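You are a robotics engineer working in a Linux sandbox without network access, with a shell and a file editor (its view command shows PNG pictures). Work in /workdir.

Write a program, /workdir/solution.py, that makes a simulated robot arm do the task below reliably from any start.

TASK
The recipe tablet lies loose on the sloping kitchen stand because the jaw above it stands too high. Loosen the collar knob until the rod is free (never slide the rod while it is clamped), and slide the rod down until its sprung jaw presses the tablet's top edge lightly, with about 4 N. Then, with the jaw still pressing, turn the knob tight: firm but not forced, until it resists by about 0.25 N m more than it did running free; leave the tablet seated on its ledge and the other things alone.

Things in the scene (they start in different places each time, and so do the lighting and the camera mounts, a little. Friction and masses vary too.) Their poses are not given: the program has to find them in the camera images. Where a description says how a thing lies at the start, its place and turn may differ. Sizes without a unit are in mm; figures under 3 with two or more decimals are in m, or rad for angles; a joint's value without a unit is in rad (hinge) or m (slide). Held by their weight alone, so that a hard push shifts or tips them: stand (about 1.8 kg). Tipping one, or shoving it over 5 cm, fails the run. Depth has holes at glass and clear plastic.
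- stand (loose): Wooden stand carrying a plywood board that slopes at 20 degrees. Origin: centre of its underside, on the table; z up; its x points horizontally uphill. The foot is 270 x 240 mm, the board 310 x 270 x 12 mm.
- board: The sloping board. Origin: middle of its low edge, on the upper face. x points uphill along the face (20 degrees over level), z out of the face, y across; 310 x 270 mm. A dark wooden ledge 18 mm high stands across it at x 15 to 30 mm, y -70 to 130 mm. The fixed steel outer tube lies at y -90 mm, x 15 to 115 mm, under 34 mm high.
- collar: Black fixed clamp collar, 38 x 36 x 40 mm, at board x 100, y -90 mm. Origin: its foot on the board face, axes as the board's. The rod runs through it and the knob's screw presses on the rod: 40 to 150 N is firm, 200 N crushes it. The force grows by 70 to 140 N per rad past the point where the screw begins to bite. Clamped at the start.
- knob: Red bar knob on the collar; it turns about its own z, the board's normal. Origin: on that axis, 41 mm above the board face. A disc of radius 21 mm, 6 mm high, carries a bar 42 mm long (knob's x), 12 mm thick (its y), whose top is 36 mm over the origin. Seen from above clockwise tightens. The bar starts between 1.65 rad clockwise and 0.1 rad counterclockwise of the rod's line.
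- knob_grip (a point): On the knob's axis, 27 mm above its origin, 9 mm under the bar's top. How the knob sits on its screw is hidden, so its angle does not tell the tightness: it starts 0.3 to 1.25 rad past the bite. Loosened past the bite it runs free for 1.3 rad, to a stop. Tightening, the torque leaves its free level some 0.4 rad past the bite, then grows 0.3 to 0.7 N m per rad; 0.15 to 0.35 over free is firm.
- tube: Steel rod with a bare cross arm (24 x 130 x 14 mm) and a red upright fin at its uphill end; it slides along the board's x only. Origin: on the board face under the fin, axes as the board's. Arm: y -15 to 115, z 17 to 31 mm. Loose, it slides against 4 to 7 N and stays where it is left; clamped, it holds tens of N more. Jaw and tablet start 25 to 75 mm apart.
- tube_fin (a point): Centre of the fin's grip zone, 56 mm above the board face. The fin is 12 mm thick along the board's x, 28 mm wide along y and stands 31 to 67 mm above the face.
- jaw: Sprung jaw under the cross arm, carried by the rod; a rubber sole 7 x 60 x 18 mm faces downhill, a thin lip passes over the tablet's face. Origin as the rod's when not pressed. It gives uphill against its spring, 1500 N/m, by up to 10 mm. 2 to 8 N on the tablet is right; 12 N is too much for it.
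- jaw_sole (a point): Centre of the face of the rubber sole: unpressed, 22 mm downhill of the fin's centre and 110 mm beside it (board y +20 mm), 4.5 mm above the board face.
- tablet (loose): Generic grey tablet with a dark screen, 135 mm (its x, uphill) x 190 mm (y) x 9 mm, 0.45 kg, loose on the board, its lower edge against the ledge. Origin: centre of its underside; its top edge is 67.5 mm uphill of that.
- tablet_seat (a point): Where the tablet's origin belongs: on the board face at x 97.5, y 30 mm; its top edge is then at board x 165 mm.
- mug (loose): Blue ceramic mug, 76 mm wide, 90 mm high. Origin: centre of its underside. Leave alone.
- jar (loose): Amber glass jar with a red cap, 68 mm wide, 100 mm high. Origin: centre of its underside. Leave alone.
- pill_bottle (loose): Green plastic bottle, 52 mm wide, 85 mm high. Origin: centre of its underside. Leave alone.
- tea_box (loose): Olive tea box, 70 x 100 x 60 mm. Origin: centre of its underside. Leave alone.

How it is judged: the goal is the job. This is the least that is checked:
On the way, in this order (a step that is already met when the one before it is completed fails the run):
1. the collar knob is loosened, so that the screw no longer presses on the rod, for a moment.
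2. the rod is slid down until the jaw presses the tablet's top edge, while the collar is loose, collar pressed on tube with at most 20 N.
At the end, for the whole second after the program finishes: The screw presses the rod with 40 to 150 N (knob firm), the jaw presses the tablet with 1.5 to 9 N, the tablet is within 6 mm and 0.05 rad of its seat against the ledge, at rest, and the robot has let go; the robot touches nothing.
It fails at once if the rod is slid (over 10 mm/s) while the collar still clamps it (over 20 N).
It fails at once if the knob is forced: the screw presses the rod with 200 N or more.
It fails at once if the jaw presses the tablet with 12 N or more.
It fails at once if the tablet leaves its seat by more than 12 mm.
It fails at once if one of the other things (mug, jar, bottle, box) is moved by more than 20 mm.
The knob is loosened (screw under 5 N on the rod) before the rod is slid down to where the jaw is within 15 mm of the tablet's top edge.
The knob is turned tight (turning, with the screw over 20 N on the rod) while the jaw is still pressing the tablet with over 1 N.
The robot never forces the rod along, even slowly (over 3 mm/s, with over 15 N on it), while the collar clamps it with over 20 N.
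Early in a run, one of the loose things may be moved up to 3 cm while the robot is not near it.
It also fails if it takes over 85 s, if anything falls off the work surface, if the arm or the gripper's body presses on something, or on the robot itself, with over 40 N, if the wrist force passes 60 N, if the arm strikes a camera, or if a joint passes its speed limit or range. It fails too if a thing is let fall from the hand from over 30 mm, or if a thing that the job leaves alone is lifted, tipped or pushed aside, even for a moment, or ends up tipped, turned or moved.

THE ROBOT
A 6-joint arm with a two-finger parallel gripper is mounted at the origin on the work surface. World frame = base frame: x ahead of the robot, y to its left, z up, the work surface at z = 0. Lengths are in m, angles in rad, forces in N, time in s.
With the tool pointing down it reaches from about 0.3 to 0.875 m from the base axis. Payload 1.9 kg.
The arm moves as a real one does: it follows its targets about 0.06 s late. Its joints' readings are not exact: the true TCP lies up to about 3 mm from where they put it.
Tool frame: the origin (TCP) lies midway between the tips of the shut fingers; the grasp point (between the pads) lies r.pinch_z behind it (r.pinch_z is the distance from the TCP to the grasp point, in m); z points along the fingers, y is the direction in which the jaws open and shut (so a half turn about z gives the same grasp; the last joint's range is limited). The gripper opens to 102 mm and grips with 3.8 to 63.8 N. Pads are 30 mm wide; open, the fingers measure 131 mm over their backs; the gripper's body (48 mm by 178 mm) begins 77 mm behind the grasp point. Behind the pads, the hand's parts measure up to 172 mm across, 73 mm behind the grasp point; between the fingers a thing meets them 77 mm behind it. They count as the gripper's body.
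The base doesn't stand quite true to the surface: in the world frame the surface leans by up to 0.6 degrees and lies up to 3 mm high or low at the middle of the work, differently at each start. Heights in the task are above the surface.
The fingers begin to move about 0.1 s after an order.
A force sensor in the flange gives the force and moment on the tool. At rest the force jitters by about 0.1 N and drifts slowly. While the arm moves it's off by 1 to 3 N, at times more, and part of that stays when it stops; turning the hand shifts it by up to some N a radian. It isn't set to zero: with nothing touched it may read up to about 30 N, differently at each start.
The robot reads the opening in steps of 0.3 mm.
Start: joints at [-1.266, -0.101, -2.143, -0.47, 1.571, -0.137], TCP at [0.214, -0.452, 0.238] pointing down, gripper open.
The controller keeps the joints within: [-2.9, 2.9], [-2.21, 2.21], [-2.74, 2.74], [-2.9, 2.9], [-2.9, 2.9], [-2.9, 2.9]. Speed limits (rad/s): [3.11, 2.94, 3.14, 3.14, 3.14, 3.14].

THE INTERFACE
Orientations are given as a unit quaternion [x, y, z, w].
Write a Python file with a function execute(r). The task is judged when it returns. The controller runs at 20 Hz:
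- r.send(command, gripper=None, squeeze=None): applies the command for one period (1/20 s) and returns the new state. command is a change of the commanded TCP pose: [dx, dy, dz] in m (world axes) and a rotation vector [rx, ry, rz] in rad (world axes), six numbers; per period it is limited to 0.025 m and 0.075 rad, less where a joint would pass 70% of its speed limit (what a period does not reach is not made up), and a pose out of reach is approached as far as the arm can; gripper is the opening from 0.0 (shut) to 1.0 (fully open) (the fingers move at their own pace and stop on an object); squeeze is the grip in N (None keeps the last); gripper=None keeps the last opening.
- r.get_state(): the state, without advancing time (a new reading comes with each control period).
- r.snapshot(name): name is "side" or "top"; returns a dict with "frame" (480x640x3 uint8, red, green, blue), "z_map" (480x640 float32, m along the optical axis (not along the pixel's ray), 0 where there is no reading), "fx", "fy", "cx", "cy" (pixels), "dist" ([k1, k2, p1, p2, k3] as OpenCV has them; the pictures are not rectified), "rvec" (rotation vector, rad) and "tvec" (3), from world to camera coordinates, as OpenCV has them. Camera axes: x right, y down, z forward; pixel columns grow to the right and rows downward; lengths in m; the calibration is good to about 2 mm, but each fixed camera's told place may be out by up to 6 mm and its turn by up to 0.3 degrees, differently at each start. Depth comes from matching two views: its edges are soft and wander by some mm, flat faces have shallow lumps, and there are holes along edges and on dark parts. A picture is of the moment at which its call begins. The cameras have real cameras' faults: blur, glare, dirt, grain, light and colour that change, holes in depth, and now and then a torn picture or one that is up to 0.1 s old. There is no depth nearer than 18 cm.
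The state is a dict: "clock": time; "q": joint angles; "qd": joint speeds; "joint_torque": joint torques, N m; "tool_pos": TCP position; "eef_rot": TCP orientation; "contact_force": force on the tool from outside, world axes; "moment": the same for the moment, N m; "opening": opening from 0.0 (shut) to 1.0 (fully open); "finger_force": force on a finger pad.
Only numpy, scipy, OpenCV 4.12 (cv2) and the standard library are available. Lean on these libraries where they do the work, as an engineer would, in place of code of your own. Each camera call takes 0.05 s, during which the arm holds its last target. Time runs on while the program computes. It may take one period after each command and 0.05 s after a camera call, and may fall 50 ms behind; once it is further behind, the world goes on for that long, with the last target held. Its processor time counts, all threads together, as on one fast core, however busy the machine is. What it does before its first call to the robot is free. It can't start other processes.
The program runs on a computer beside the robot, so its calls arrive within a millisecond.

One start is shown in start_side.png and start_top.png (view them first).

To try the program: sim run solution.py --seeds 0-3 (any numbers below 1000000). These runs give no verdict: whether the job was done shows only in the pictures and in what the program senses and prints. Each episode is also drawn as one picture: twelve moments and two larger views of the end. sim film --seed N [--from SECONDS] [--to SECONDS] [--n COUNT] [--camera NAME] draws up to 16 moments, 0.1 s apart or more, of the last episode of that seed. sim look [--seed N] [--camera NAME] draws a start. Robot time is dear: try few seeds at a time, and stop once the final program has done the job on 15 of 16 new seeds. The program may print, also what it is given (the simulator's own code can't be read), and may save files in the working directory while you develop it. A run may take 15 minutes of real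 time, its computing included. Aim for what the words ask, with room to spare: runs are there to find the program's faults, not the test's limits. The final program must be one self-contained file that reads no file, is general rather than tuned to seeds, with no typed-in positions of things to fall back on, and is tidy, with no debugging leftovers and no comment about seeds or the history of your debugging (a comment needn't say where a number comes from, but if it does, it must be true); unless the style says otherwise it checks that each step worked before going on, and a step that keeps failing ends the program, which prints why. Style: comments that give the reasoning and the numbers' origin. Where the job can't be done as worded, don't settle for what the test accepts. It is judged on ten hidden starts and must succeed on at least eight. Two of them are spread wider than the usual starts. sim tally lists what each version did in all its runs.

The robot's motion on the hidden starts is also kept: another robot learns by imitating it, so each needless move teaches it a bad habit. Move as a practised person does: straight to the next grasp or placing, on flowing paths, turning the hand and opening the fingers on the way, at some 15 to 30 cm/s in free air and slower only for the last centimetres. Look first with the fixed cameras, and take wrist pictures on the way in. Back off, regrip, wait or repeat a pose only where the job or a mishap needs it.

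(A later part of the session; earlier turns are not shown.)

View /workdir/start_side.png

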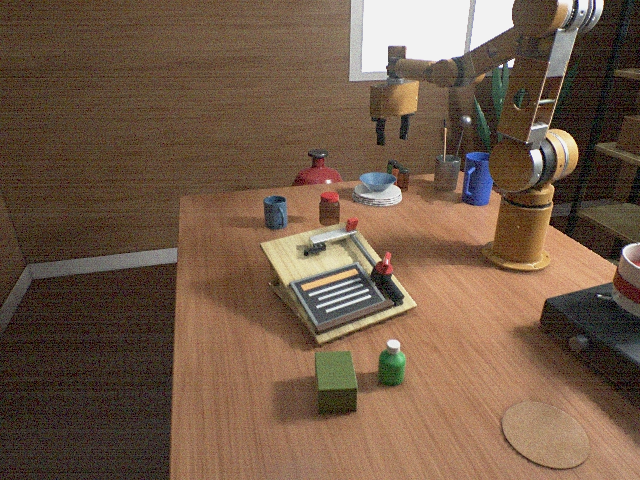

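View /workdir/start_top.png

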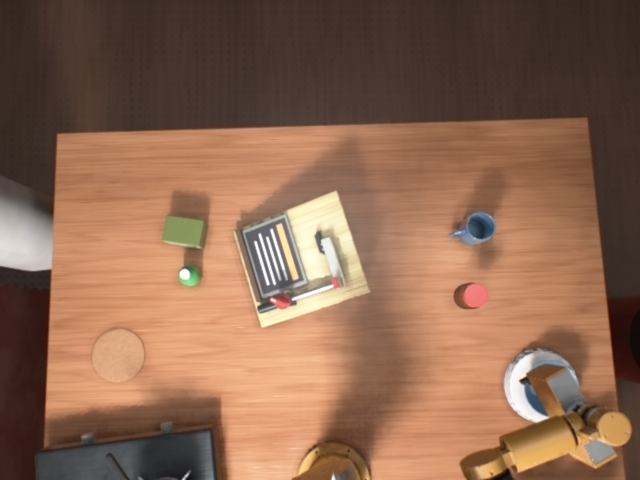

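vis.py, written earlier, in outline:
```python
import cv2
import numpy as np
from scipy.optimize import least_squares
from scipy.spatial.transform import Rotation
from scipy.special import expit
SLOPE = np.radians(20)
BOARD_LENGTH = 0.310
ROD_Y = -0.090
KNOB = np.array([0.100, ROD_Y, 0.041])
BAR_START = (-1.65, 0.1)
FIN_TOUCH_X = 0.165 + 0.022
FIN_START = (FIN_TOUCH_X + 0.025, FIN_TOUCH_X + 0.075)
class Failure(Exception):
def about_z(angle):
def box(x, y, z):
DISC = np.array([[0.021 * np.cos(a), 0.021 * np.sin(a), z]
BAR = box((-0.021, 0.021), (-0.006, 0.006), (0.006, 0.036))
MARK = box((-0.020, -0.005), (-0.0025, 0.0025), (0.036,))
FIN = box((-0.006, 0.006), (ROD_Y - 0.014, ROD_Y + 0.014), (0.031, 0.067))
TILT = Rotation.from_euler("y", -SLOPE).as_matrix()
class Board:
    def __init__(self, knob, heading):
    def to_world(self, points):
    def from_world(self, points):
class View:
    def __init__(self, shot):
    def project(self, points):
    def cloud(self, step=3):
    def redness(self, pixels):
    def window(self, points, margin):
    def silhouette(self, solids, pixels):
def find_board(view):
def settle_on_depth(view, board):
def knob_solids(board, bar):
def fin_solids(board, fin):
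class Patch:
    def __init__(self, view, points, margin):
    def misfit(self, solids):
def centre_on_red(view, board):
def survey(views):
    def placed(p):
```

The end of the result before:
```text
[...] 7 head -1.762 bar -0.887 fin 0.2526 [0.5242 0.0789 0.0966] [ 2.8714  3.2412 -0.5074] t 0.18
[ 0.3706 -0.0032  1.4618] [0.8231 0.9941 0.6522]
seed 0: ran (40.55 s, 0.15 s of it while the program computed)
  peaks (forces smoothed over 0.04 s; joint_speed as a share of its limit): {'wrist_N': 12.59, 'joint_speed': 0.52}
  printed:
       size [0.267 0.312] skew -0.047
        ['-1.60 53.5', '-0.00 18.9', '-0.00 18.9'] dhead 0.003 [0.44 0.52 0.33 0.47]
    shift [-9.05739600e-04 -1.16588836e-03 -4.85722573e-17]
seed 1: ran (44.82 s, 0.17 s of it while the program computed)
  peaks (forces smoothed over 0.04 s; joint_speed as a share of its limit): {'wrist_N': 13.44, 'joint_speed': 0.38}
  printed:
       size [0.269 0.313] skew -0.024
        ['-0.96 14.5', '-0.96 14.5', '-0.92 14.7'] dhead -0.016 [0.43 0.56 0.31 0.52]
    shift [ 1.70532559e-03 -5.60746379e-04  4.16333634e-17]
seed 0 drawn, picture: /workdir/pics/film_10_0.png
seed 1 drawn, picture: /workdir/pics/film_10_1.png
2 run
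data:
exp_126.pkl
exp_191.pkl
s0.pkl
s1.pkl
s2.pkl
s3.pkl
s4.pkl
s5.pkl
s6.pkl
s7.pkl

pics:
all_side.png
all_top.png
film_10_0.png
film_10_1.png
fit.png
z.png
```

```bash
cd /workdir; cat > plot.py <<'E'
import pickle,sys,cv2,numpy as np
from vis import *
def plot(fn,out,t0=0,t1=99):
    d=pickle.load(open(fn,'rb')); L=[l for l in d['log'] if t0<=l['clock']<=t1]; b=Board(d['knob'],d['heading'])
    g=lambda k:np.array([l[k] for l in L]); t=g('clock')
    F=g('contact_force')@b.axes; M=g('moment')@b.axes
    R=Rotation.from_quat(g('eef_rot')); Rc=Rotation.from_quat(g('cR'))
    X=R.as_matrix()[:,:,0]@b.axes
    P=[('F board',F-F[0]),('Mz',M[:,2:]-M[0,2]),('Mxy',M[:,:2]-M[0,:2]),('pos-cmd mm',np.clip((g('tool_pos')-g('cp'))@b.axes*1e3,-3,3)),('pos mm',(g('tool_pos')-b.knob)@b.axes*1e3),('ang,q6',np.c_[np.unwrap(np.arctan2(X[:,1],X[:,0])),g('q')[:,5]]),('open mm, fingerF',np.c_[np.minimum(g('opening')*102,50),g('finger_force')])]
    W,Hh=1900,250; ims=[]
    xs=(60+(t-t[0])/(t[-1]-t[0])*(W-70)).astype(int)
    for name,Y in P:
        im=np.full((Hh,W,3),255,'u1'); lo,hi=Y.min(),Y.max(); y=lambda v:(Hh-8-(v-lo)/(hi-lo+1e-9)*(Hh-24))
        st=10**np.floor(np.log10((hi-lo)/3+1e-9)); st*=1 if (hi-lo)/st<9 else 2 if (hi-lo)/st<18 else 5
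        for v in np.arange(np.ceil(lo/st)*st,hi,st):
            cv2.line(im,(55,int(y(v))),(W,int(y(v))),(220,)*3); cv2.putText(im,'%.3g'%round(v,4),(0,int(y(v))+4),0,.45,(0,0,0))
        for i in range(len(L)):
            if i==0 or L[i]['tag']!=L[i-1]['tag']:
                cv2.line(im,(xs[i],0),(xs[i],Hh),(170,)*3)
                if name=='F board': cv2.putText(im,L[i]['tag'],(xs[i],30+12*(i%3)),0,.42,(0,0,0))
                if name=='Mz': cv2.putText(im,'%.1f'%t[i],(xs[i],30+12*(i%3)),0,.42,(0,0,0))
        for k in range(Y.shape[1]): cv2.polylines(im,[np.c_[xs,y(Y[:,k])].astype(np.int32)],False,[(0,0,220),(0,150,0),(220,0,0)][k],1,cv2.LINE_AA)
        cv2.putText(im,name,(70,12),0,.5,(0,0,0)); cv2.line(im,(0,Hh-1),(W,Hh-1),(0,0,0)); ims.append(im)
    cv2.imwrite(out,np.vstack(ims))
if __name__=='__main__': plot(sys.argv[1],sys.argv[2],*map(float,sys.argv[3:]))
E
python3 plot.py data/exp_191.pkl pics/p0.png; python3 plot.py data/exp_126.pkl pics/p1.png
```

View /workdir/pics/p0.png

View /workdir/pics/p1.png

View /workdir/pics/film_10_1.png

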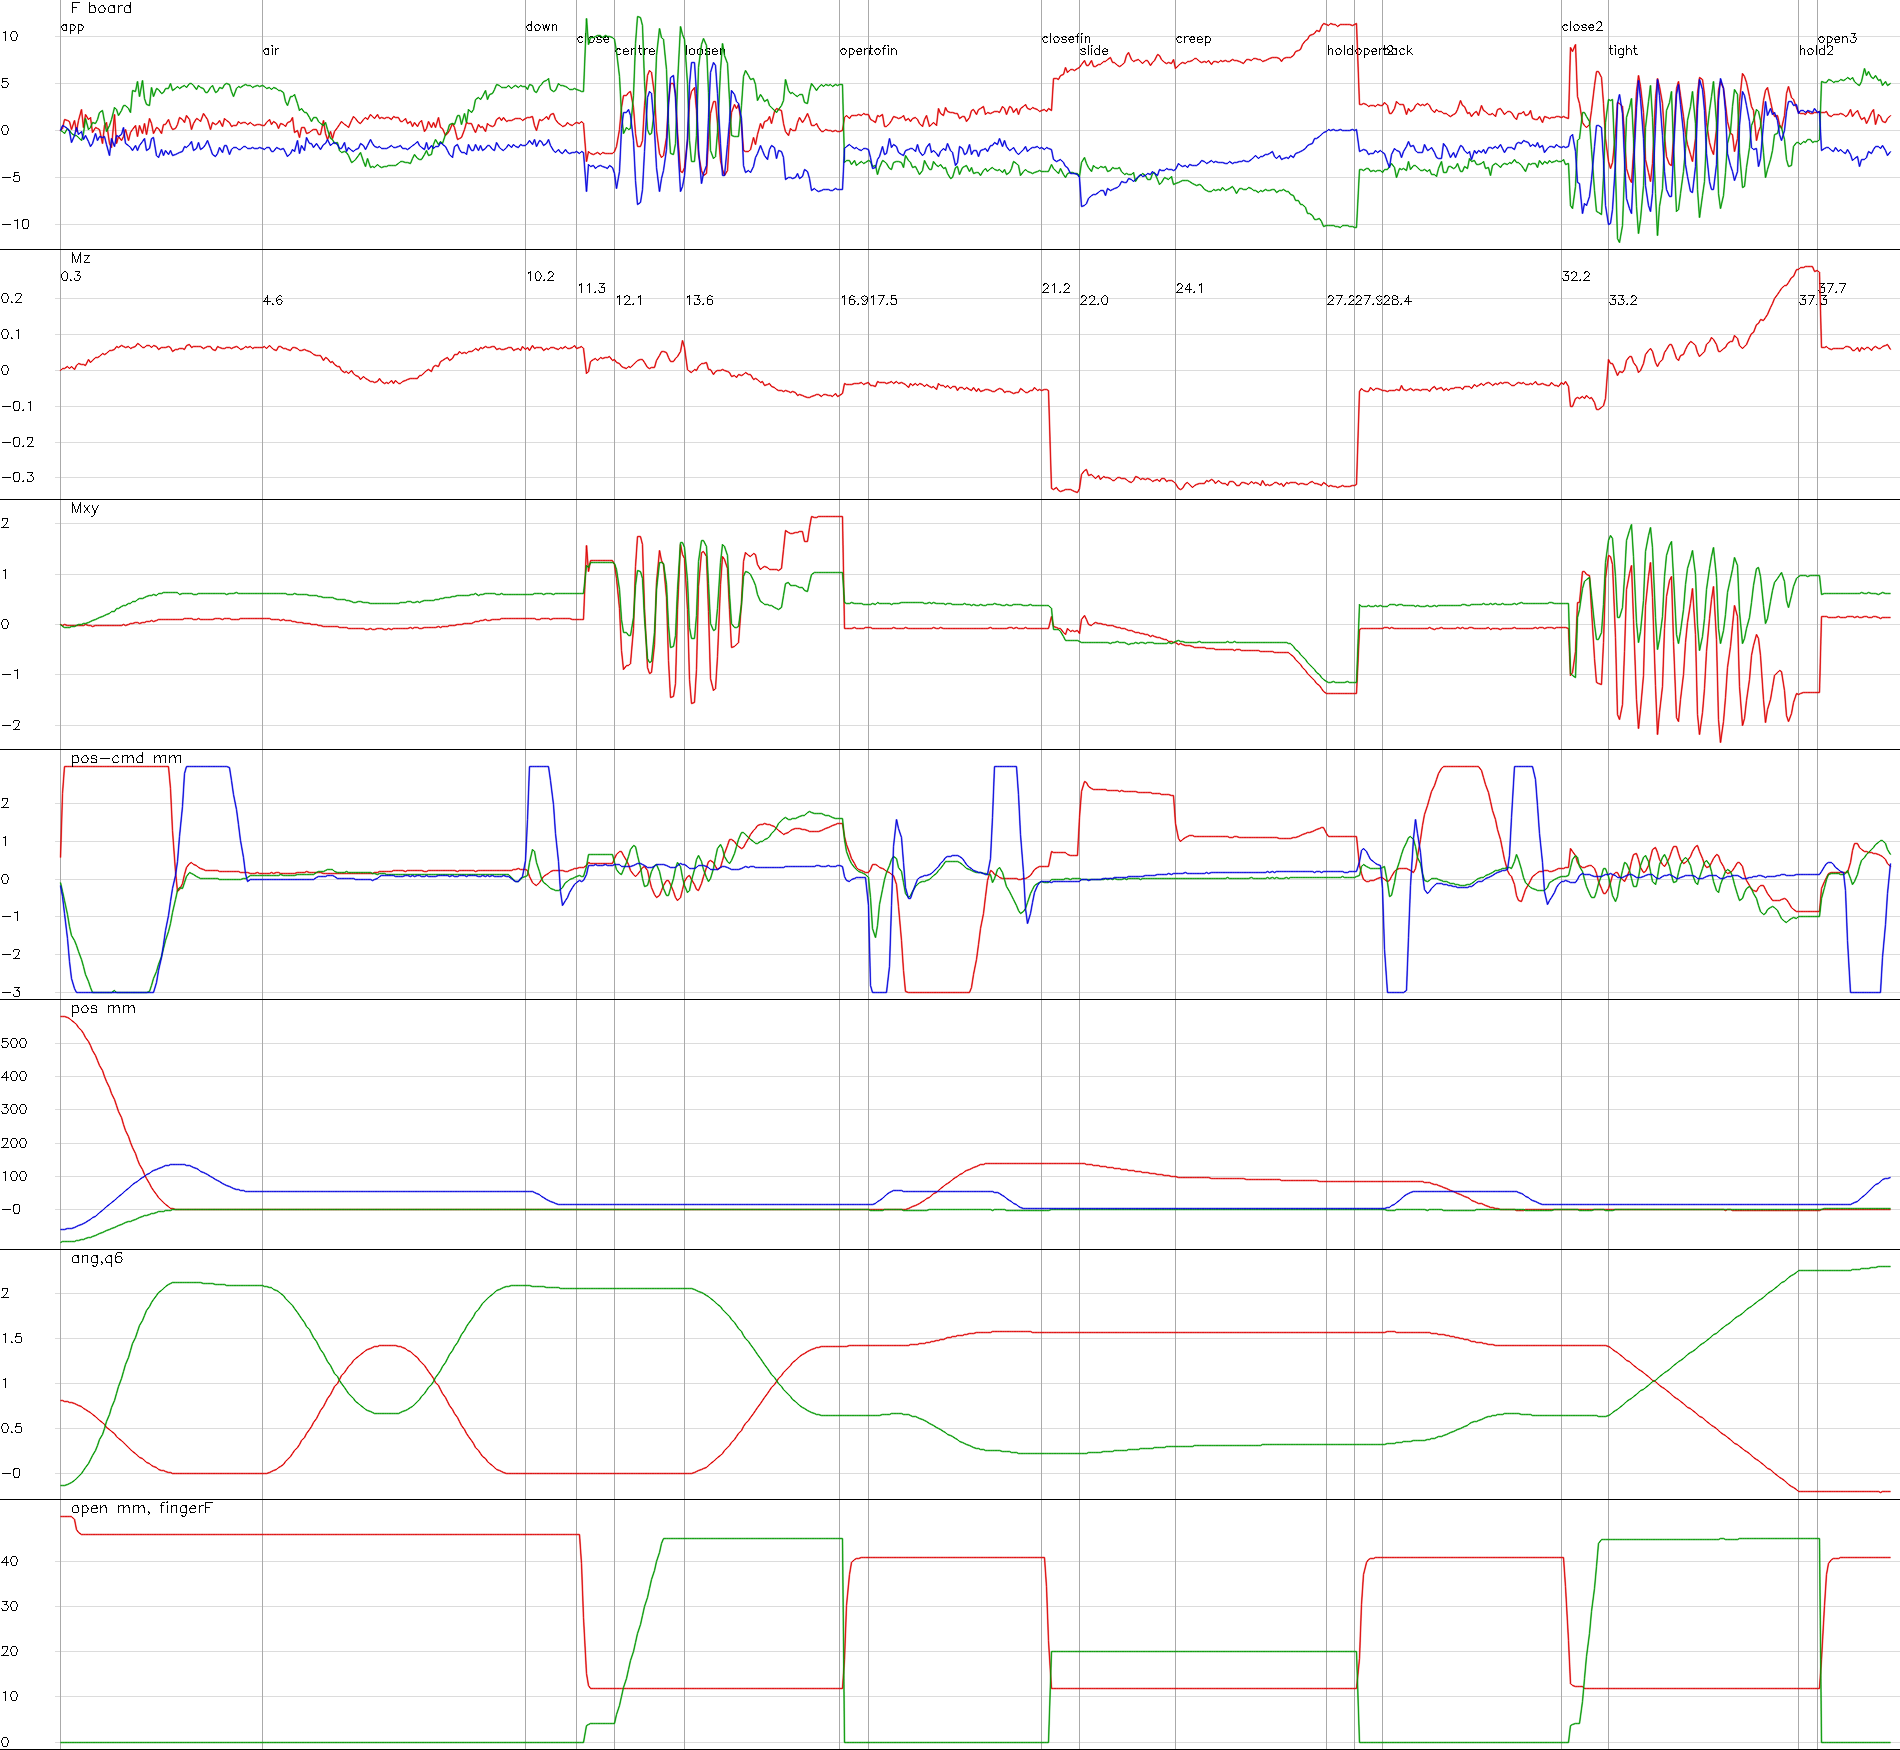

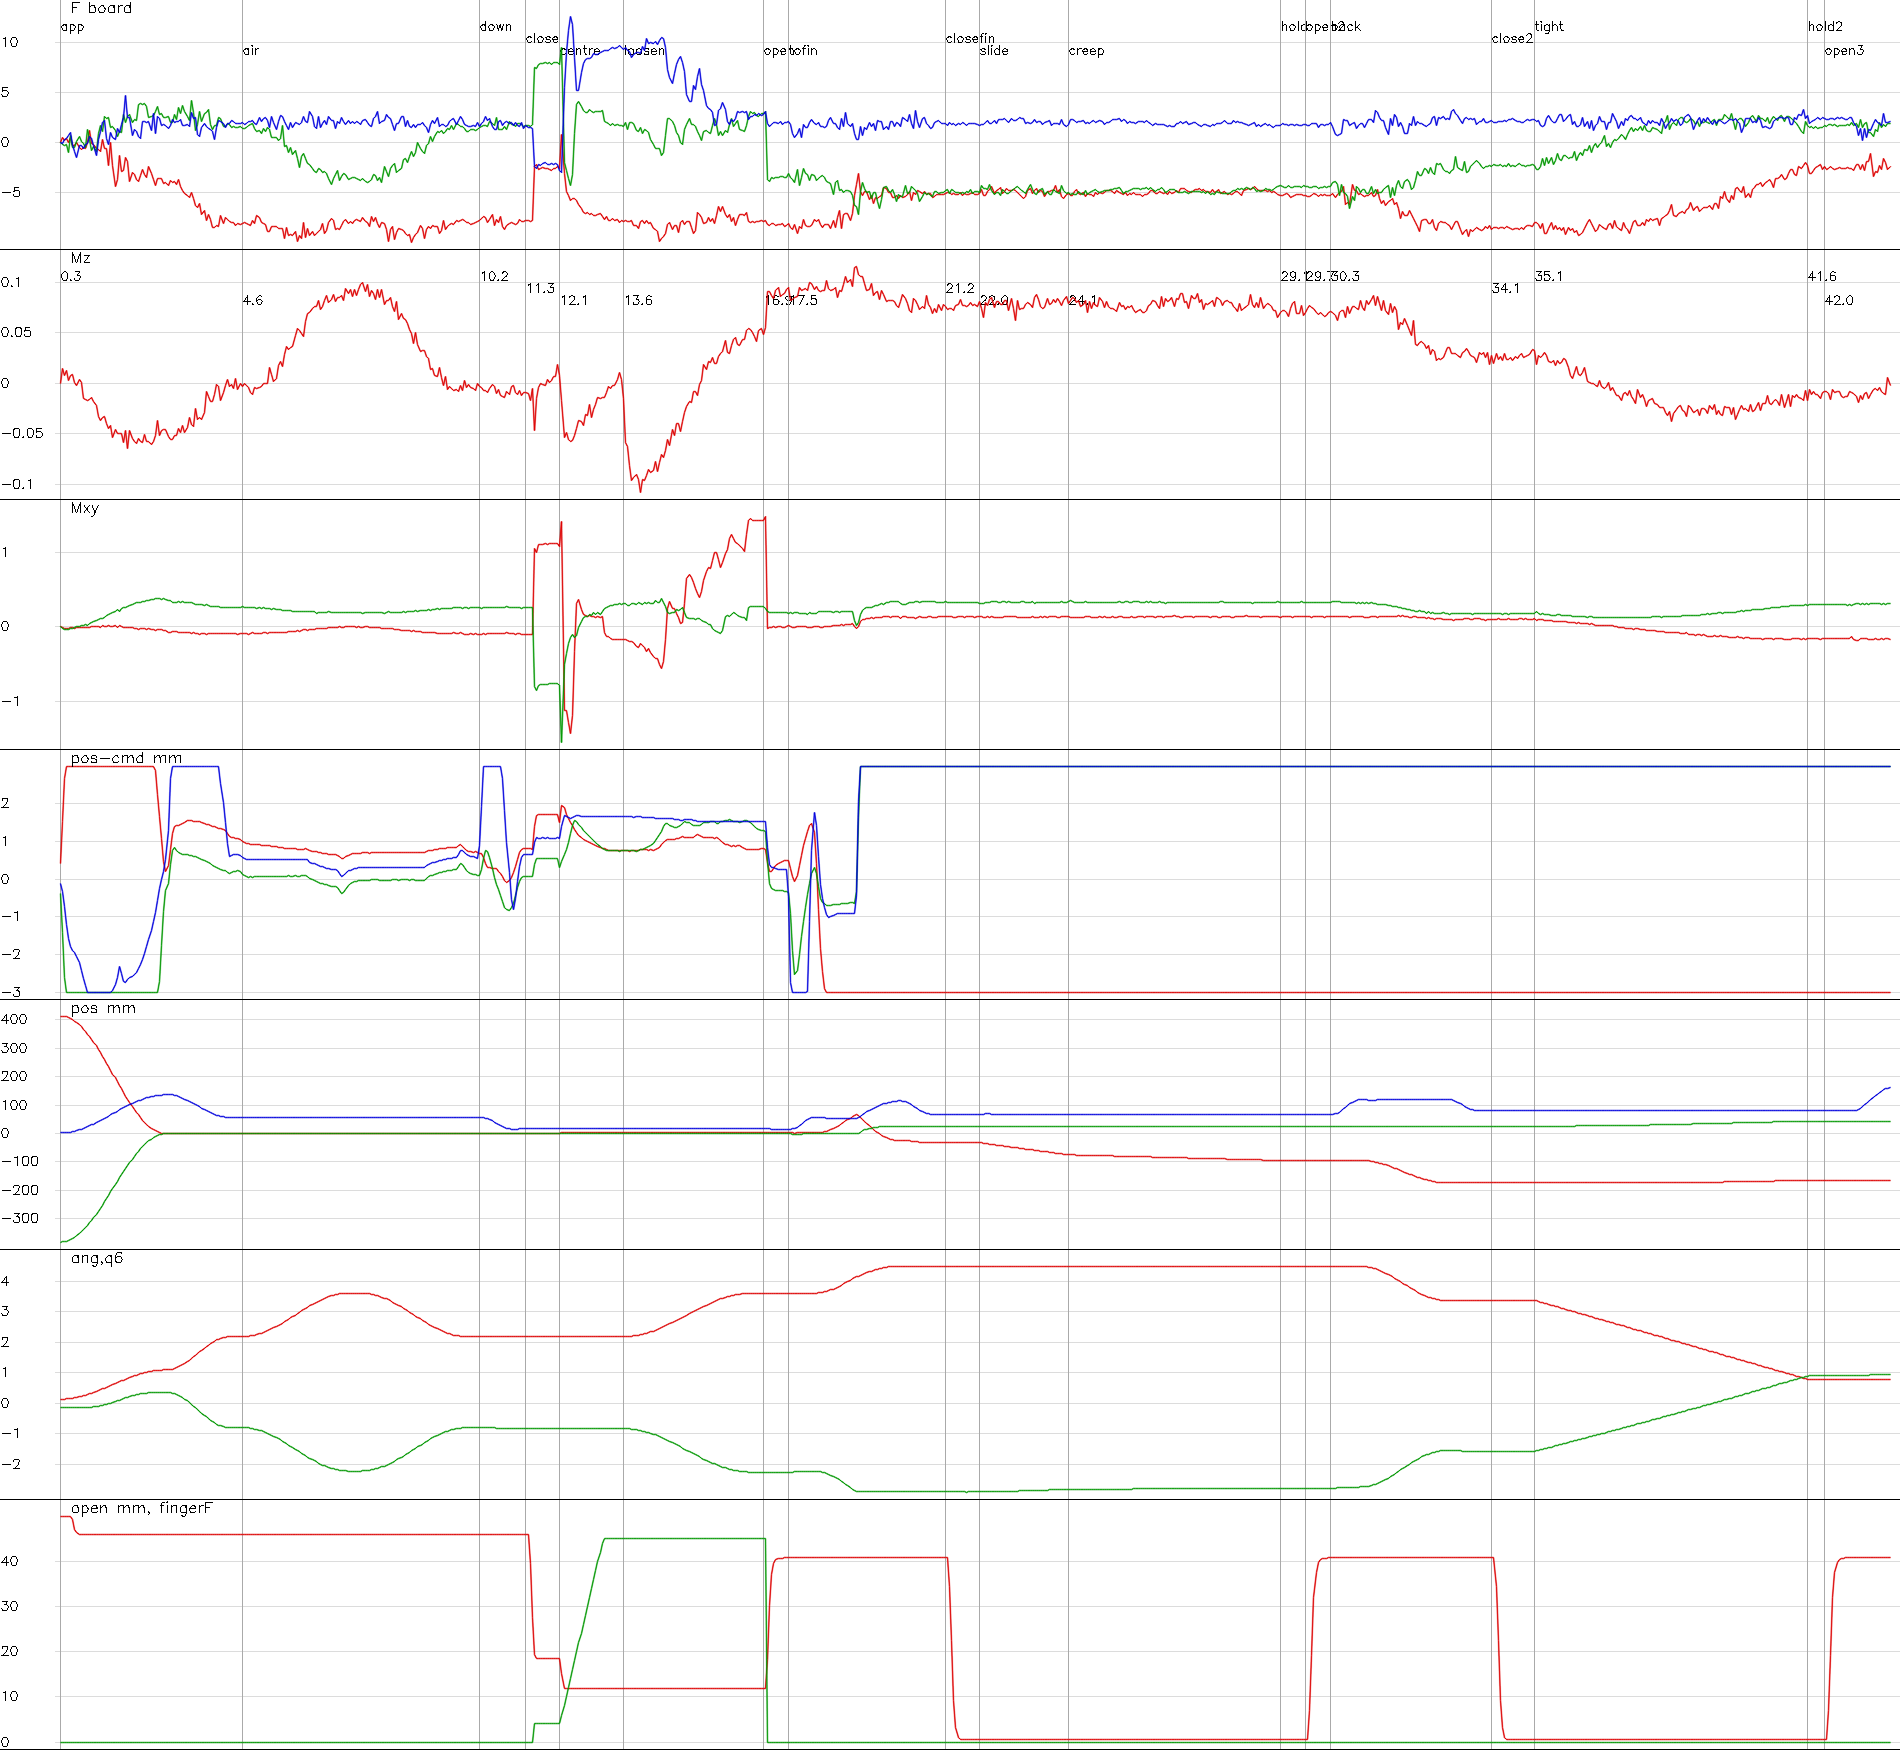

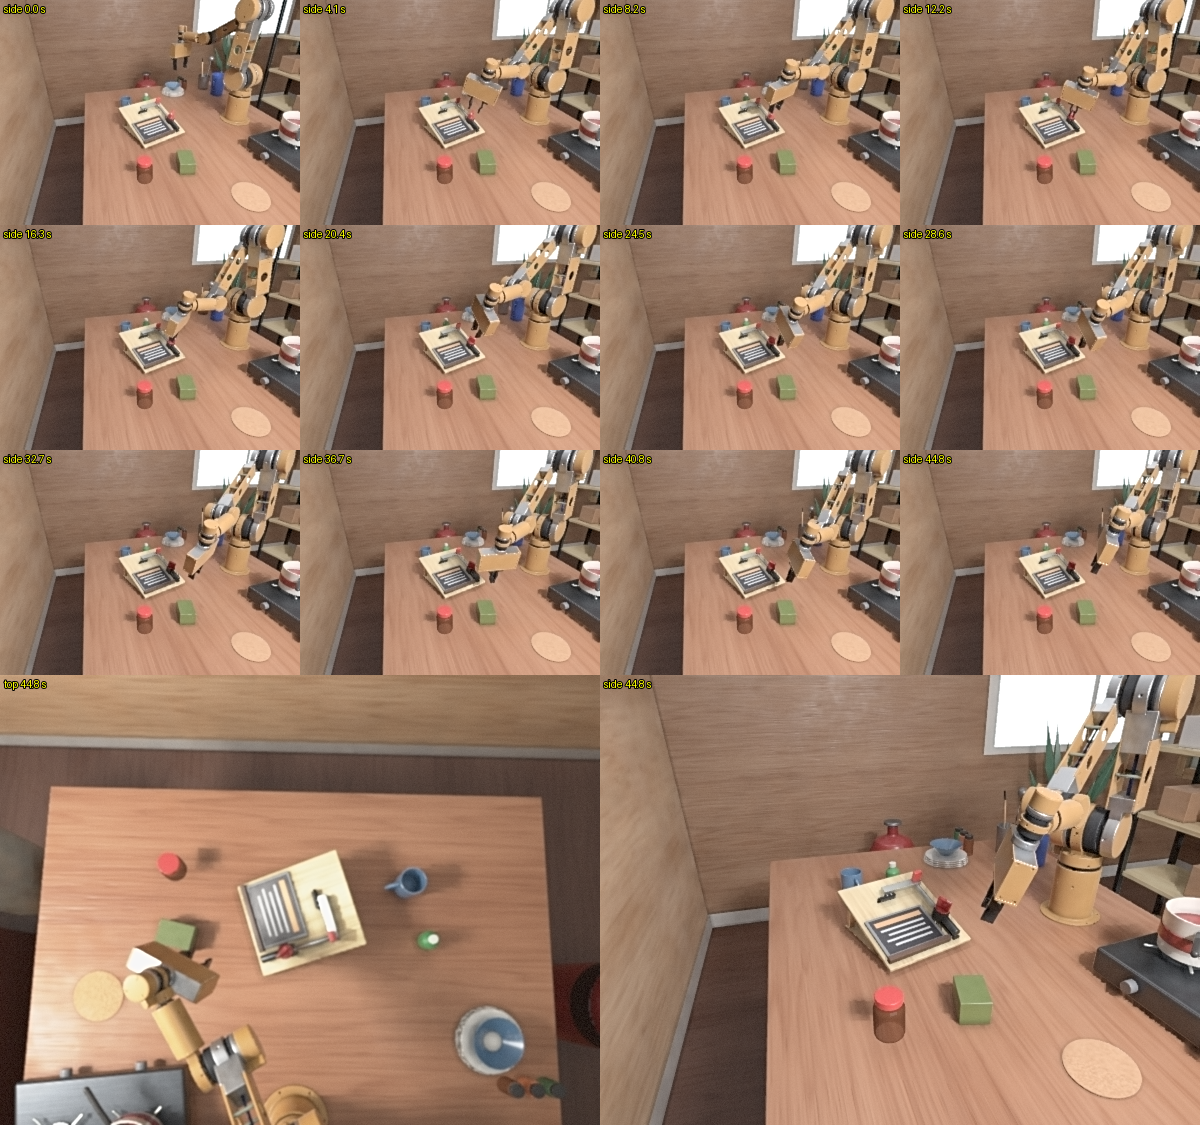

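```bash
cd /workdir; cat > an.py <<'E'
import pickle
from vis import *
np.set_printoptions(precision=3,suppress=True,linewidth=200)
def sk(v): return np.array([[0,-v[2],v[1]],[v[2],0,-v[0]],[-v[1],v[0],0]])
for fn in('exp_191','exp_126'):
    d=pickle.load(open(f'data/{fn}.pkl','rb')); L=d['log']; b=Board(d['knob'],d['heading'])
    tags=np.array([l['tag'] for l in L]); R=Rotation.from_quat([l['eef_rot'] for l in L]).as_matrix()
    F=np.array([l['contact_force'] for l in L]); M=np.array([l['moment'] for l in L])
    free=np.isin(tags,['app','air','down','tofin','back'] + (['slide','creep','tight'] if '126' in fn else []))
    for name,Y,A in(('F',F,np.array([np.c_[np.eye(3),r] for r in R])),('M',M,np.array([np.c_[np.eye(3),r,sk([0,0,1])@r] for r in R])),('M2',M,np.array([np.c_[r,sk([0,0,1])@r] for r in R])),('M3',M,np.array([np.c_[np.eye(3),sk([0,0,1])@r] for r in R]))):
        for tr in(free,tags=='app'):
            w=np.linalg.lstsq(A[tr].reshape(-1,A.shape[2]),Y[tr].ravel(),rcond=1e-4)[0]
            e=(Y-A@w)@b.axes
            print(fn,name,w,'rms',np.sqrt((e[free]**2).mean(0)),'air',e[tags=='air'].std(0))
    i=np.nonzero(tags=='close')[0][0]
    for l in L[i:i+26]: print(l['tag'],(l['contact_force']-F[i])@b.axes,(l['moment']-M[i])@b.axes,(l['tool_pos']-L[i]['tool_pos'])@b.axes*1e3,(l['cp']-L[i]['cp'])@b.axes*1e3,round(l['opening']*102,1),round(l['finger_force'],1))
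    for t in ('down','loosen','slide'):
        l=L[np.nonzero(tags==t)[0][-1]]; print(l['q'],l['tool_pos'],b.heading, (Rotation.from_quat(l['eef_rot'])*Rotation.from_quat(l['cR']).inv()).as_rotvec()@b.axes)
E
python3 an.py
```

```text
exp_191 F [  4.288   4.553 -20.101  -5.055  -3.724  -1.429] rms [0.523 0.447 0.54 ] air [0.44  0.381 0.371]
exp_191 F [  6.081   4.386 -16.631  -6.039  -1.984   2.134] rms [1.834 0.621 0.564] air [1.144 0.48  0.371]
exp_191 M [ 0.142 -0.132  0.037  0.293 -0.218 -0.058 -0.009 -0.336  1.65 ] rms [0.008 0.014 0.005] air [0.007 0.01  0.005]
exp_191 M [ 1.791 -0.05   3.584 -0.325  1.878  3.493  0.549 -0.351  1.778] rms [1.559 0.566 0.136] air [0.796 0.298 0.069]
exp_191 M2 [ 0.292 -0.222 -0.086 -0.05  -0.269  2.111] rms [0.037 0.058 0.007] air [0.01  0.03  0.005]
exp_191 M2 [ 0.293  0.246 -0.098  0.523 -0.218  2.093] rms [0.081 0.068 0.153] air [0.047 0.026 0.079]
exp_191 M3 [ 0.167 -0.114  0.094  0.192 -0.052  1.686] rms [0.026 0.014 0.068] air [0.023 0.011 0.055]
exp_191 M3 [ 0.192 -0.14   0.162  0.163 -0.071  1.693] rms [0.063 0.018 0.083] air [0.038 0.012 0.049]
close [0. 0. 0.] [0. 0. 0.] [0. 0. 0.] [0. 0. 0.] 46.0 0.0
close [-0.119 -0.074 -0.127] [-0.007  0.003  0.003] [0.003 0.011 0.035] [0. 0. 0.] 46.0 0.0
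close [ 0.092 -0.134  0.08 ] [-0.002 -0.002  0.006] [0.007 0.004 0.023] [0. 0. 0.] 39.4 0.0
close [-0.114 -0.202 -0.075] [-0.005  0.001 -0.001] [0.004 0.006 0.03 ] [0. 0. 0.] 27.4 0.0
close [-4.155  7.609 -4.223] [ 1.473  0.562 -0.069] [0.058 0.268 0.204] [0. 0. 0.] 15.2 3.6
close [-3.101  4.777 -1.386] [ 0.948  0.519 -0.064] [0.153 0.589 0.439] [0. 0. 0.] 12.5 4.0
close [-3.255  5.579 -1.61 ] [ 1.161  0.624 -0.035] [0.115 0.583 0.451] [0. 0. 0.] 11.9 4.0
close [-3.413  5.607 -1.461] [ 1.161  0.622 -0.03 ] [0.123 0.581 0.444] [0. 0. 0.] 11.9 4.0
close [-3.322  5.653 -1.766] [ 1.166  0.622 -0.028] [0.122 0.589 0.453] [0. 0. 0.] 11.9 4.0
close [-3.19   5.771 -1.581] [ 1.166  0.62  -0.034] [0.125 0.585 0.444] [0. 0. 0.] 11.9 4.0
close [-3.378  5.814 -1.449] [ 1.167  0.621 -0.026] [0.121 0.589 0.451] [0. 0. 0.] 11.9 4.0
close [-3.219  5.609 -1.539] [ 1.163  0.623 -0.029] [0.124 0.588 0.451] [0. 0. 0.] 11.9 4.0
close [-3.34   5.756 -1.651] [ 1.17   0.622 -0.027] [0.124 0.591 0.459] [0. 0. 0.] 11.9 4.0
close [-3.353  5.73  -1.785] [ 1.164  0.618 -0.027] [0.122 0.587 0.449] [0. 0. 0.] 11.9 4.0
close [-3.324  5.667 -1.49 ] [ 1.166  0.624 -0.023] [0.122 0.589 0.452] [0. 0. 0.] 11.9 4.0
close [-3.282  5.54  -1.616] [ 1.167  0.621 -0.033] [0.121 0.584 0.447] [0. 0. 0.] 11.9 4.0
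centre [-3.11   5.332 -2.263] [ 1.094  0.586 -0.031] [0.121 0.596 0.458] [-0.123  0.22  -0.   ] 11.9 4.0
centre [-2.612  4.043 -3.93 ] [ 0.811  0.468 -0.04 ] [0.114 0.621 0.474] [-0.239  0.432 -0.   ] 11.9 6.0
centre [-0.78   1.373 -2.054] [ 0.222  0.083 -0.042] [0.098 0.661 0.454] [-0.336  0.592 -0.   ] 11.9 8.0
centre [ 1.65  -2.626  2.5  ] [-0.619 -0.507 -0.051] [0.067 0.701 0.41 ] [-0.359  0.645 -0.   ] 11.9 10.0
centre [ 2.865 -4.686  4.162] [-1.005 -0.767 -0.053] [0.047 0.728 0.405] [-0.285  0.539  0.   ] 11.9 12.0
centre [ 2.904 -4.041  4.235] [-0.921 -0.769 -0.056] [0.047 0.724 0.407] [-0.162  0.35   0.   ] 11.9 14.0
centre [ 3.248 -4.273  4.464] [-0.915 -0.828 -0.051] [0.044 0.716 0.405] [-0.038  0.187  0.   ] 11.9 16.0
centre [ 3.291 -4.091  3.868] [-0.874 -0.823 -0.053] [0.043 0.718 0.415] [0.101 0.014 0.   ] 11.9 18.0
centre [ 1.575 -0.625  1.262] [-0.176 -0.485 -0.045] [0.06  0.671 0.429] [ 0.24  -0.151  0.   ] 11.9 20.0
centre [-1.222  4.9   -3.023] [ 1.05   0.16  -0.039] [0.095 0.606 0.468] [ 0.311 -0.177  0.   ] 11.9 22.0
[ 0.125  0.232 -2.167 -0.667  1.259  2.059] [0.494 0.056 0.11 ] -1.9053207760438433 [-0.    -0.001 -0.   ]
[ 0.125  0.231 -2.168 -0.669  1.258  0.641] [0.494 0.056 0.11 ] -1.9053207760438433 [ 0.002 -0.001 -0.003]
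[-0.052  0.082 -2.308 -0.719  1.235  0.301] [ 0.461 -0.035  0.133] -1.9053207760438433 [ 0.    -0.001 -0.001]
exp_126 F [-0.768 -7.211 -7.708  3.949 -0.998 -2.998] rms [0.469 0.476 0.49 ] air [0.406 0.38  0.394]
exp_126 F [-1.11  -7.265 -9.079  4.348 -0.65  -4.28 ] rms [0.976 0.579 0.485] air [0.432 0.42  0.394]
exp_126 M [-0.053  0.022  0.062 -0.097 -0.238  0.069 -0.181  0.145  0.98 ] rms [0.009 0.015 0.014] air [0.007 0.005 0.006]
exp_126 M [-0.116  0.024  0.209 -0.093 -0.216  0.217 -0.119  0.143  1.182] rms [0.064 0.03  0.026] air [0.013 0.009 0.013]
exp_126 M2 [-0.094 -0.241 -0.001 -0.176  0.138  0.859] rms [0.016 0.019 0.014] air [0.005 0.005 0.006]
exp_126 M2 [-0.12  -0.199 -0.002 -0.143  0.125  0.988] rms [0.036 0.066 0.02 ] air [0.006 0.019 0.01 ]
exp_126 M3 [-0.045  0.011  0.034  0.053  0.042  0.955] rms [0.022 0.019 0.071] air [0.014 0.005 0.045]
exp_126 M3 [-0.071 -0.023 -0.048  0.074  0.016  1.174] rms [0.023 0.05  0.123] air [0.005 0.011 0.049]
close [0. 0. 0.] [0. 0. 0.] [0. 0. 0.] [0. 0. 0.] 46.0 0.0
close [-0.025  0.009 -0.153] [ 0.002 -0.01  -0.002] [-0.009 -0.001 -0.005] [0. 0. 0.] 46.0 0.0
close [-0.044 -0.107 -0.176] [-0.002 -0.005 -0.008] [-0.009  0.005  0.   ] [0. 0. 0.] 39.4 0.0
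close [ 0.005  0.122 -0.232] [-0.006 -0.006  0.004] [-0.021  0.004  0.001] [0. 0. 0.] 27.4 0.0
close [ 5.381  5.746 -4.063] [ 1.148 -1.064 -0.038] [0.594 0.312 0.322] [0. 0. 0.] 19.3 4.0
close [ 5.62   5.691 -4.262] [ 1.104 -1.126 -0.006] [0.876 0.467 0.448] [0. 0. 0.] 18.5 4.0
close [ 5.115  6.056 -3.836] [ 1.201 -1.052  0.005] [0.894 0.474 0.443] [0. 0. 0.] 18.5 4.0
close [ 5.239  6.202 -3.956] [ 1.207 -1.037  0.009] [0.901 0.47  0.441] [0. 0. 0.] 18.5 4.0
close [ 5.285  6.201 -3.794] [ 1.21  -1.042  0.008] [0.9   0.474 0.447] [0. 0. 0.] 18.5 4.0
close [ 5.263  6.273 -3.707] [ 1.215 -1.04   0.007] [0.899 0.467 0.442] [0. 0. 0.] 18.5 4.0
close [ 5.24   6.203 -3.865] [ 1.212 -1.034  0.013] [0.9   0.48  0.452] [0. 0. 0.] 18.5 4.0
close [ 5.109  6.263 -3.843] [ 1.217 -1.032  0.01 ] [0.899 0.471 0.445] [0. 0. 0.] 18.5 4.0
close [ 5.048  6.072 -3.75 ] [ 1.221 -1.028  0.012] [0.892 0.469 0.437] [0. 0. 0.] 18.5 4.0
close [ 5.252  6.291 -3.818] [ 1.215 -1.026  0.016] [0.9   0.472 0.445] [0. 0. 0.] 18.5 4.0
close [ 5.192  6.255 -3.726] [ 1.218 -1.03   0.016] [0.899 0.469 0.439] [0. 0. 0.] 18.5 4.0
close [ 5.425  6.246 -3.903] [ 1.223 -1.031  0.027] [0.898 0.48  0.451] [0. 0. 0.] 18.5 4.0
centre [ 5.202  6.093 -4.453] [ 1.18  -1.055  0.017] [0.905 0.478 0.444] [0.219 0.248 0.   ] 18.5 4.0
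centre [ 8.587  7.822 -4.652] [ 1.512 -1.813 -0.008] [1.559 0.879 0.747] [0.429 0.489 0.   ] 15.2 6.0
centre [ 4.746 -3.71   3.861] [-1.031 -0.766 -0.044] [1.862 1.385 1.04 ] [0.774 0.8   0.   ] 11.9 8.0
centre [ 2.92  -4.531  7.364] [-1.033 -0.619 -0.039] [1.864 1.371 1.006] [0.966 0.649 0.   ] 11.9 10.0
centre [ 2.488 -5.327  9.515] [-1.187 -0.492 -0.047] [1.867 1.375 0.981] [1.084 0.466 0.   ] 11.9 12.0
centre [ 2.064 -5.981 10.969] [-1.334 -0.405 -0.048] [1.877 1.379 0.97 ] [1.186 0.25  0.   ] 11.9 14.0
centre [ 2.245 -4.856 10.157] [-1.091 -0.368 -0.048] [1.872 1.356 0.983] [1.27  0.009 0.   ] 11.9 16.0
centre [ 2.247 -0.803  6.818] [-0.238 -0.408 -0.043] [1.871 1.292 1.018] [ 1.362 -0.188  0.   ] 11.9 18.0
centre [2.046 2.064 3.571] [ 0.415 -0.383 -0.035] [1.872 1.242 1.042] [ 1.453 -0.222  0.   ] 11.9 20.0
centre [1.663 2.445 3.491] [ 0.462 -0.275 -0.028] [1.884 1.242 1.046] [ 1.537 -0.142  0.   ] 11.9 22.0
[ 0.111  0.183 -2.473 -1.158  1.23  -0.823] [0.458 0.039 0.11 ] -1.261464229527377 [ 0.002  0.    -0.   ]
[ 0.108  0.18  -2.472 -1.157  1.232 -2.247] [0.459 0.038 0.111] -1.261464229527377 [ 0.004  0.002 -0.001]
[ 0.362  0.14  -2.273 -0.719  1.108 -2.813] [0.456 0.131 0.133] -1.261464229527377 [-0.072 -0.131 -0.231]
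```

```bash
cd /workdir; cat > watch.py <<'E'
import pickle,cv2,numpy as np
def execute(r):
    d={n:r.snapshot(n) for n in('top','side')}
    g=lambda s:cv2.GaussianBlur(s['z_map'],(0,0),1)
    ref=cv2.medianBlur(d['top']['z_map'],5); out=[]
    while r.get_state()['clock']<7:
        for i in range(8): r.send(np.zeros(6))
        z=cv2.medianBlur(r.snapshot('top')['z_map'],5)
        m=((abs(z-ref)>0.025)&(z>0)&(ref>0))[130:330,100:540].astype('u1'); m=cv2.erode(m,np.ones((3,3)))
        out.append((round(r.get_state()['clock'],1),int(m.sum())))
    print(out, np.argwhere(m).mean(0)+[130,100] if m.sum() else None)
    d.update({n+'2':r.snapshot(n) for n in('top','side')})
    pickle.dump(d,open('/workdir/data/w_%d.pkl'%round(abs(d['top']['tvec'][0])*1e6),'wb')); print(round(abs(d['top']['tvec'][0])*1e6))
E
sim run watch.py --seeds 8-19 | grep -v -e peaks -e printed
```

```text
seed 8: ran (8.7 s)
    [(0.6, 2), (1.0, 7), (1.4, 11), (1.9, 1), (2.4, 3), (2.8, 0), (3.2, 12), (3.7, 10), (4.2, 0), (4.6, 2), (5.0, 4), (5.5, 3), (6.0, 2), (6.4, 1), (6.8, 0), (7.3, 0)] None
    1474
seed 9: ran (8.7 s)
    [(0.6, 5), (1.0, 2), (1.4, 6), (1.9, 9), (2.4, 7), (2.8, 1), (3.2, 4), (3.7, 0), (4.2, 6), (4.6, 2), (5.0, 8), (5.5, 13), (6.0, 7), (6.4, 14), (6.8, 2), (7.3, 17)] [271.64705882 429.70588235]
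    14610
seed 10: ran (8.7 s)
    [(0.6, 2), (1.0, 3), (1.4, 0), (1.9, 2), (2.4, 3), (2.8, 0), (3.2, 0), (3.7, 0), (4.2, 3), (4.6, 1), (5.0, 1), (5.5, 1), (6.0, 0), (6.4, 2), (6.8, 4), (7.3, 0)] None
    59007
seed 11: ran (8.7 s)
    [(0.6, 1), (1.0, 0), (1.4, 3), (1.9, 3), (2.4, 0), (2.8, 0), (3.2, 3), (3.7, 1), (4.2, 6), (4.6, 1), (5.0, 1), (5.5, 0), (6.0, 0), (6.4, 0), (6.8, 1), (7.3, 0)] None
    31467
seed 12: ran (8.7 s)
    [(0.6, 0), (1.0, 10), (1.4, 2), (1.9, 0), (2.4, 3), (2.8, 0), (3.2, 0), (3.7, 12), (4.2, 0), (4.6, 14), (5.0, 0), (5.5, 2), (6.0, 2), (6.4, 4), (6.8, 0), (7.3, 5)] [208.8 300.2]
    18617
seed 13: ran (8.7 s)
    [(0.6, 2), (1.0, 5), (1.4, 0), (1.9, 2), (2.4, 6), (2.8, 7), (3.2, 10), (3.7, 6), (4.2, 0), (4.6, 0), (5.0, 0), (5.5, 18), (6.0, 6), (6.4, 0), (6.8, 2), (7.3, 3)] [312. 346.]
    35531
seed 14: ran (8.7 s)
    [(0.6, 0), (1.0, 1), (1.4, 3), (1.9, 4), (2.4, 1), (2.8, 8), (3.2, 1), (3.7, 1), (4.2, 6), (4.6, 8), (5.0, 7), (5.5, 6), (6.0, 2), (6.4, 18), (6.8, 5), (7.3, 4)] [162.75 327.75]
    28842
seed 15: ran (8.7 s)
    [(0.6, 8), (1.0, 6), (1.4, 3), (1.9, 11), (2.4, 14), (2.8, 9), (3.2, 5), (3.7, 11), (4.2, 7), (4.6, 12), (5.0, 6), (5.5, 14), (6.0, 3), (6.4, 9), (6.8, 0), (7.3, 4)] [251.75 456.25]
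    26831
seed 16: ran (8.7 s)
    [(0.6, 6), (1.0, 9), (1.4, 13), (1.9, 8), (2.4, 4), (2.8, 0), (3.2, 12), (3.7, 2), (4.2, 4), (4.6, 3), (5.0, 1), (5.5, 9), (6.0, 7), (6.4, 7), (6.8, 3), (7.3, 3)] [254.33333333 363.66666667]
    28748
seed 17: ran (8.7 s)
    [(0.6, 4), (1.0, 1), (1.4, 3), (1.9, 0), (2.4, 0), (2.8, 0), (3.2, 0), (3.7, 5), (4.2, 1), (4.6, 0), (5.0, 0), (5.5, 3), (6.0, 2), (6.4, 1), (6.8, 5), (7.3, 2)] [214.  366.5]
    3234
seed 18: ran (8.7 s)
    [(0.6, 1), (1.0, 7), (1.4, 2), (1.9, 3), (2.4, 0), (2.8, 2), (3.2, 1), (3.7, 0), (4.2, 4), (4.6, 3), (5.0, 2), (5.5, 12), (6.0, 3), (6.4, 2), (6.8, 2), (7.3, 3)] [241.66666667 416.        ]
    20135
seed 19: ran (8.7 s)
    [(0.6, 0), (1.0, 3), (1.4, 5), (1.9, 0), (2.4, 0), (2.8, 12), (3.2, 0), (3.7, 6), (4.2, 0), (4.6, 4), (5.0, 8), (5.5, 3), (6.0, 0), (6.4, 6), (6.8, 5), (7.3, 0)] None
    4597
seed 8 drawn, picture: /workdir/pics/film_22_8.png
seed 9 drawn, picture: /workdir/pics/film_22_9.png
seed 10 drawn, picture: /workdir/pics/film_22_10.png
seed 11 drawn, picture: /workdir/pics/film_22_11.png
seed 12 drawn, picture: /workdir/pics/film_22_12.png
seed 13 drawn, picture: /workdir/pics/film_22_13.png
seed 14 drawn, picture: /workdir/pics/film_22_14.png
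seed 15 drawn, picture: /workdir/pics/film_22_15.png
seed 16 drawn, picture: /workdir/pics/film_22_16.png
seed 17 drawn, picture: /workdir/pics/film_22_17.png
seed 18 drawn, picture: /workdir/pics/film_22_18.png
seed 19 drawn, picture: /workdir/pics/film_22_19.png
12 run
```

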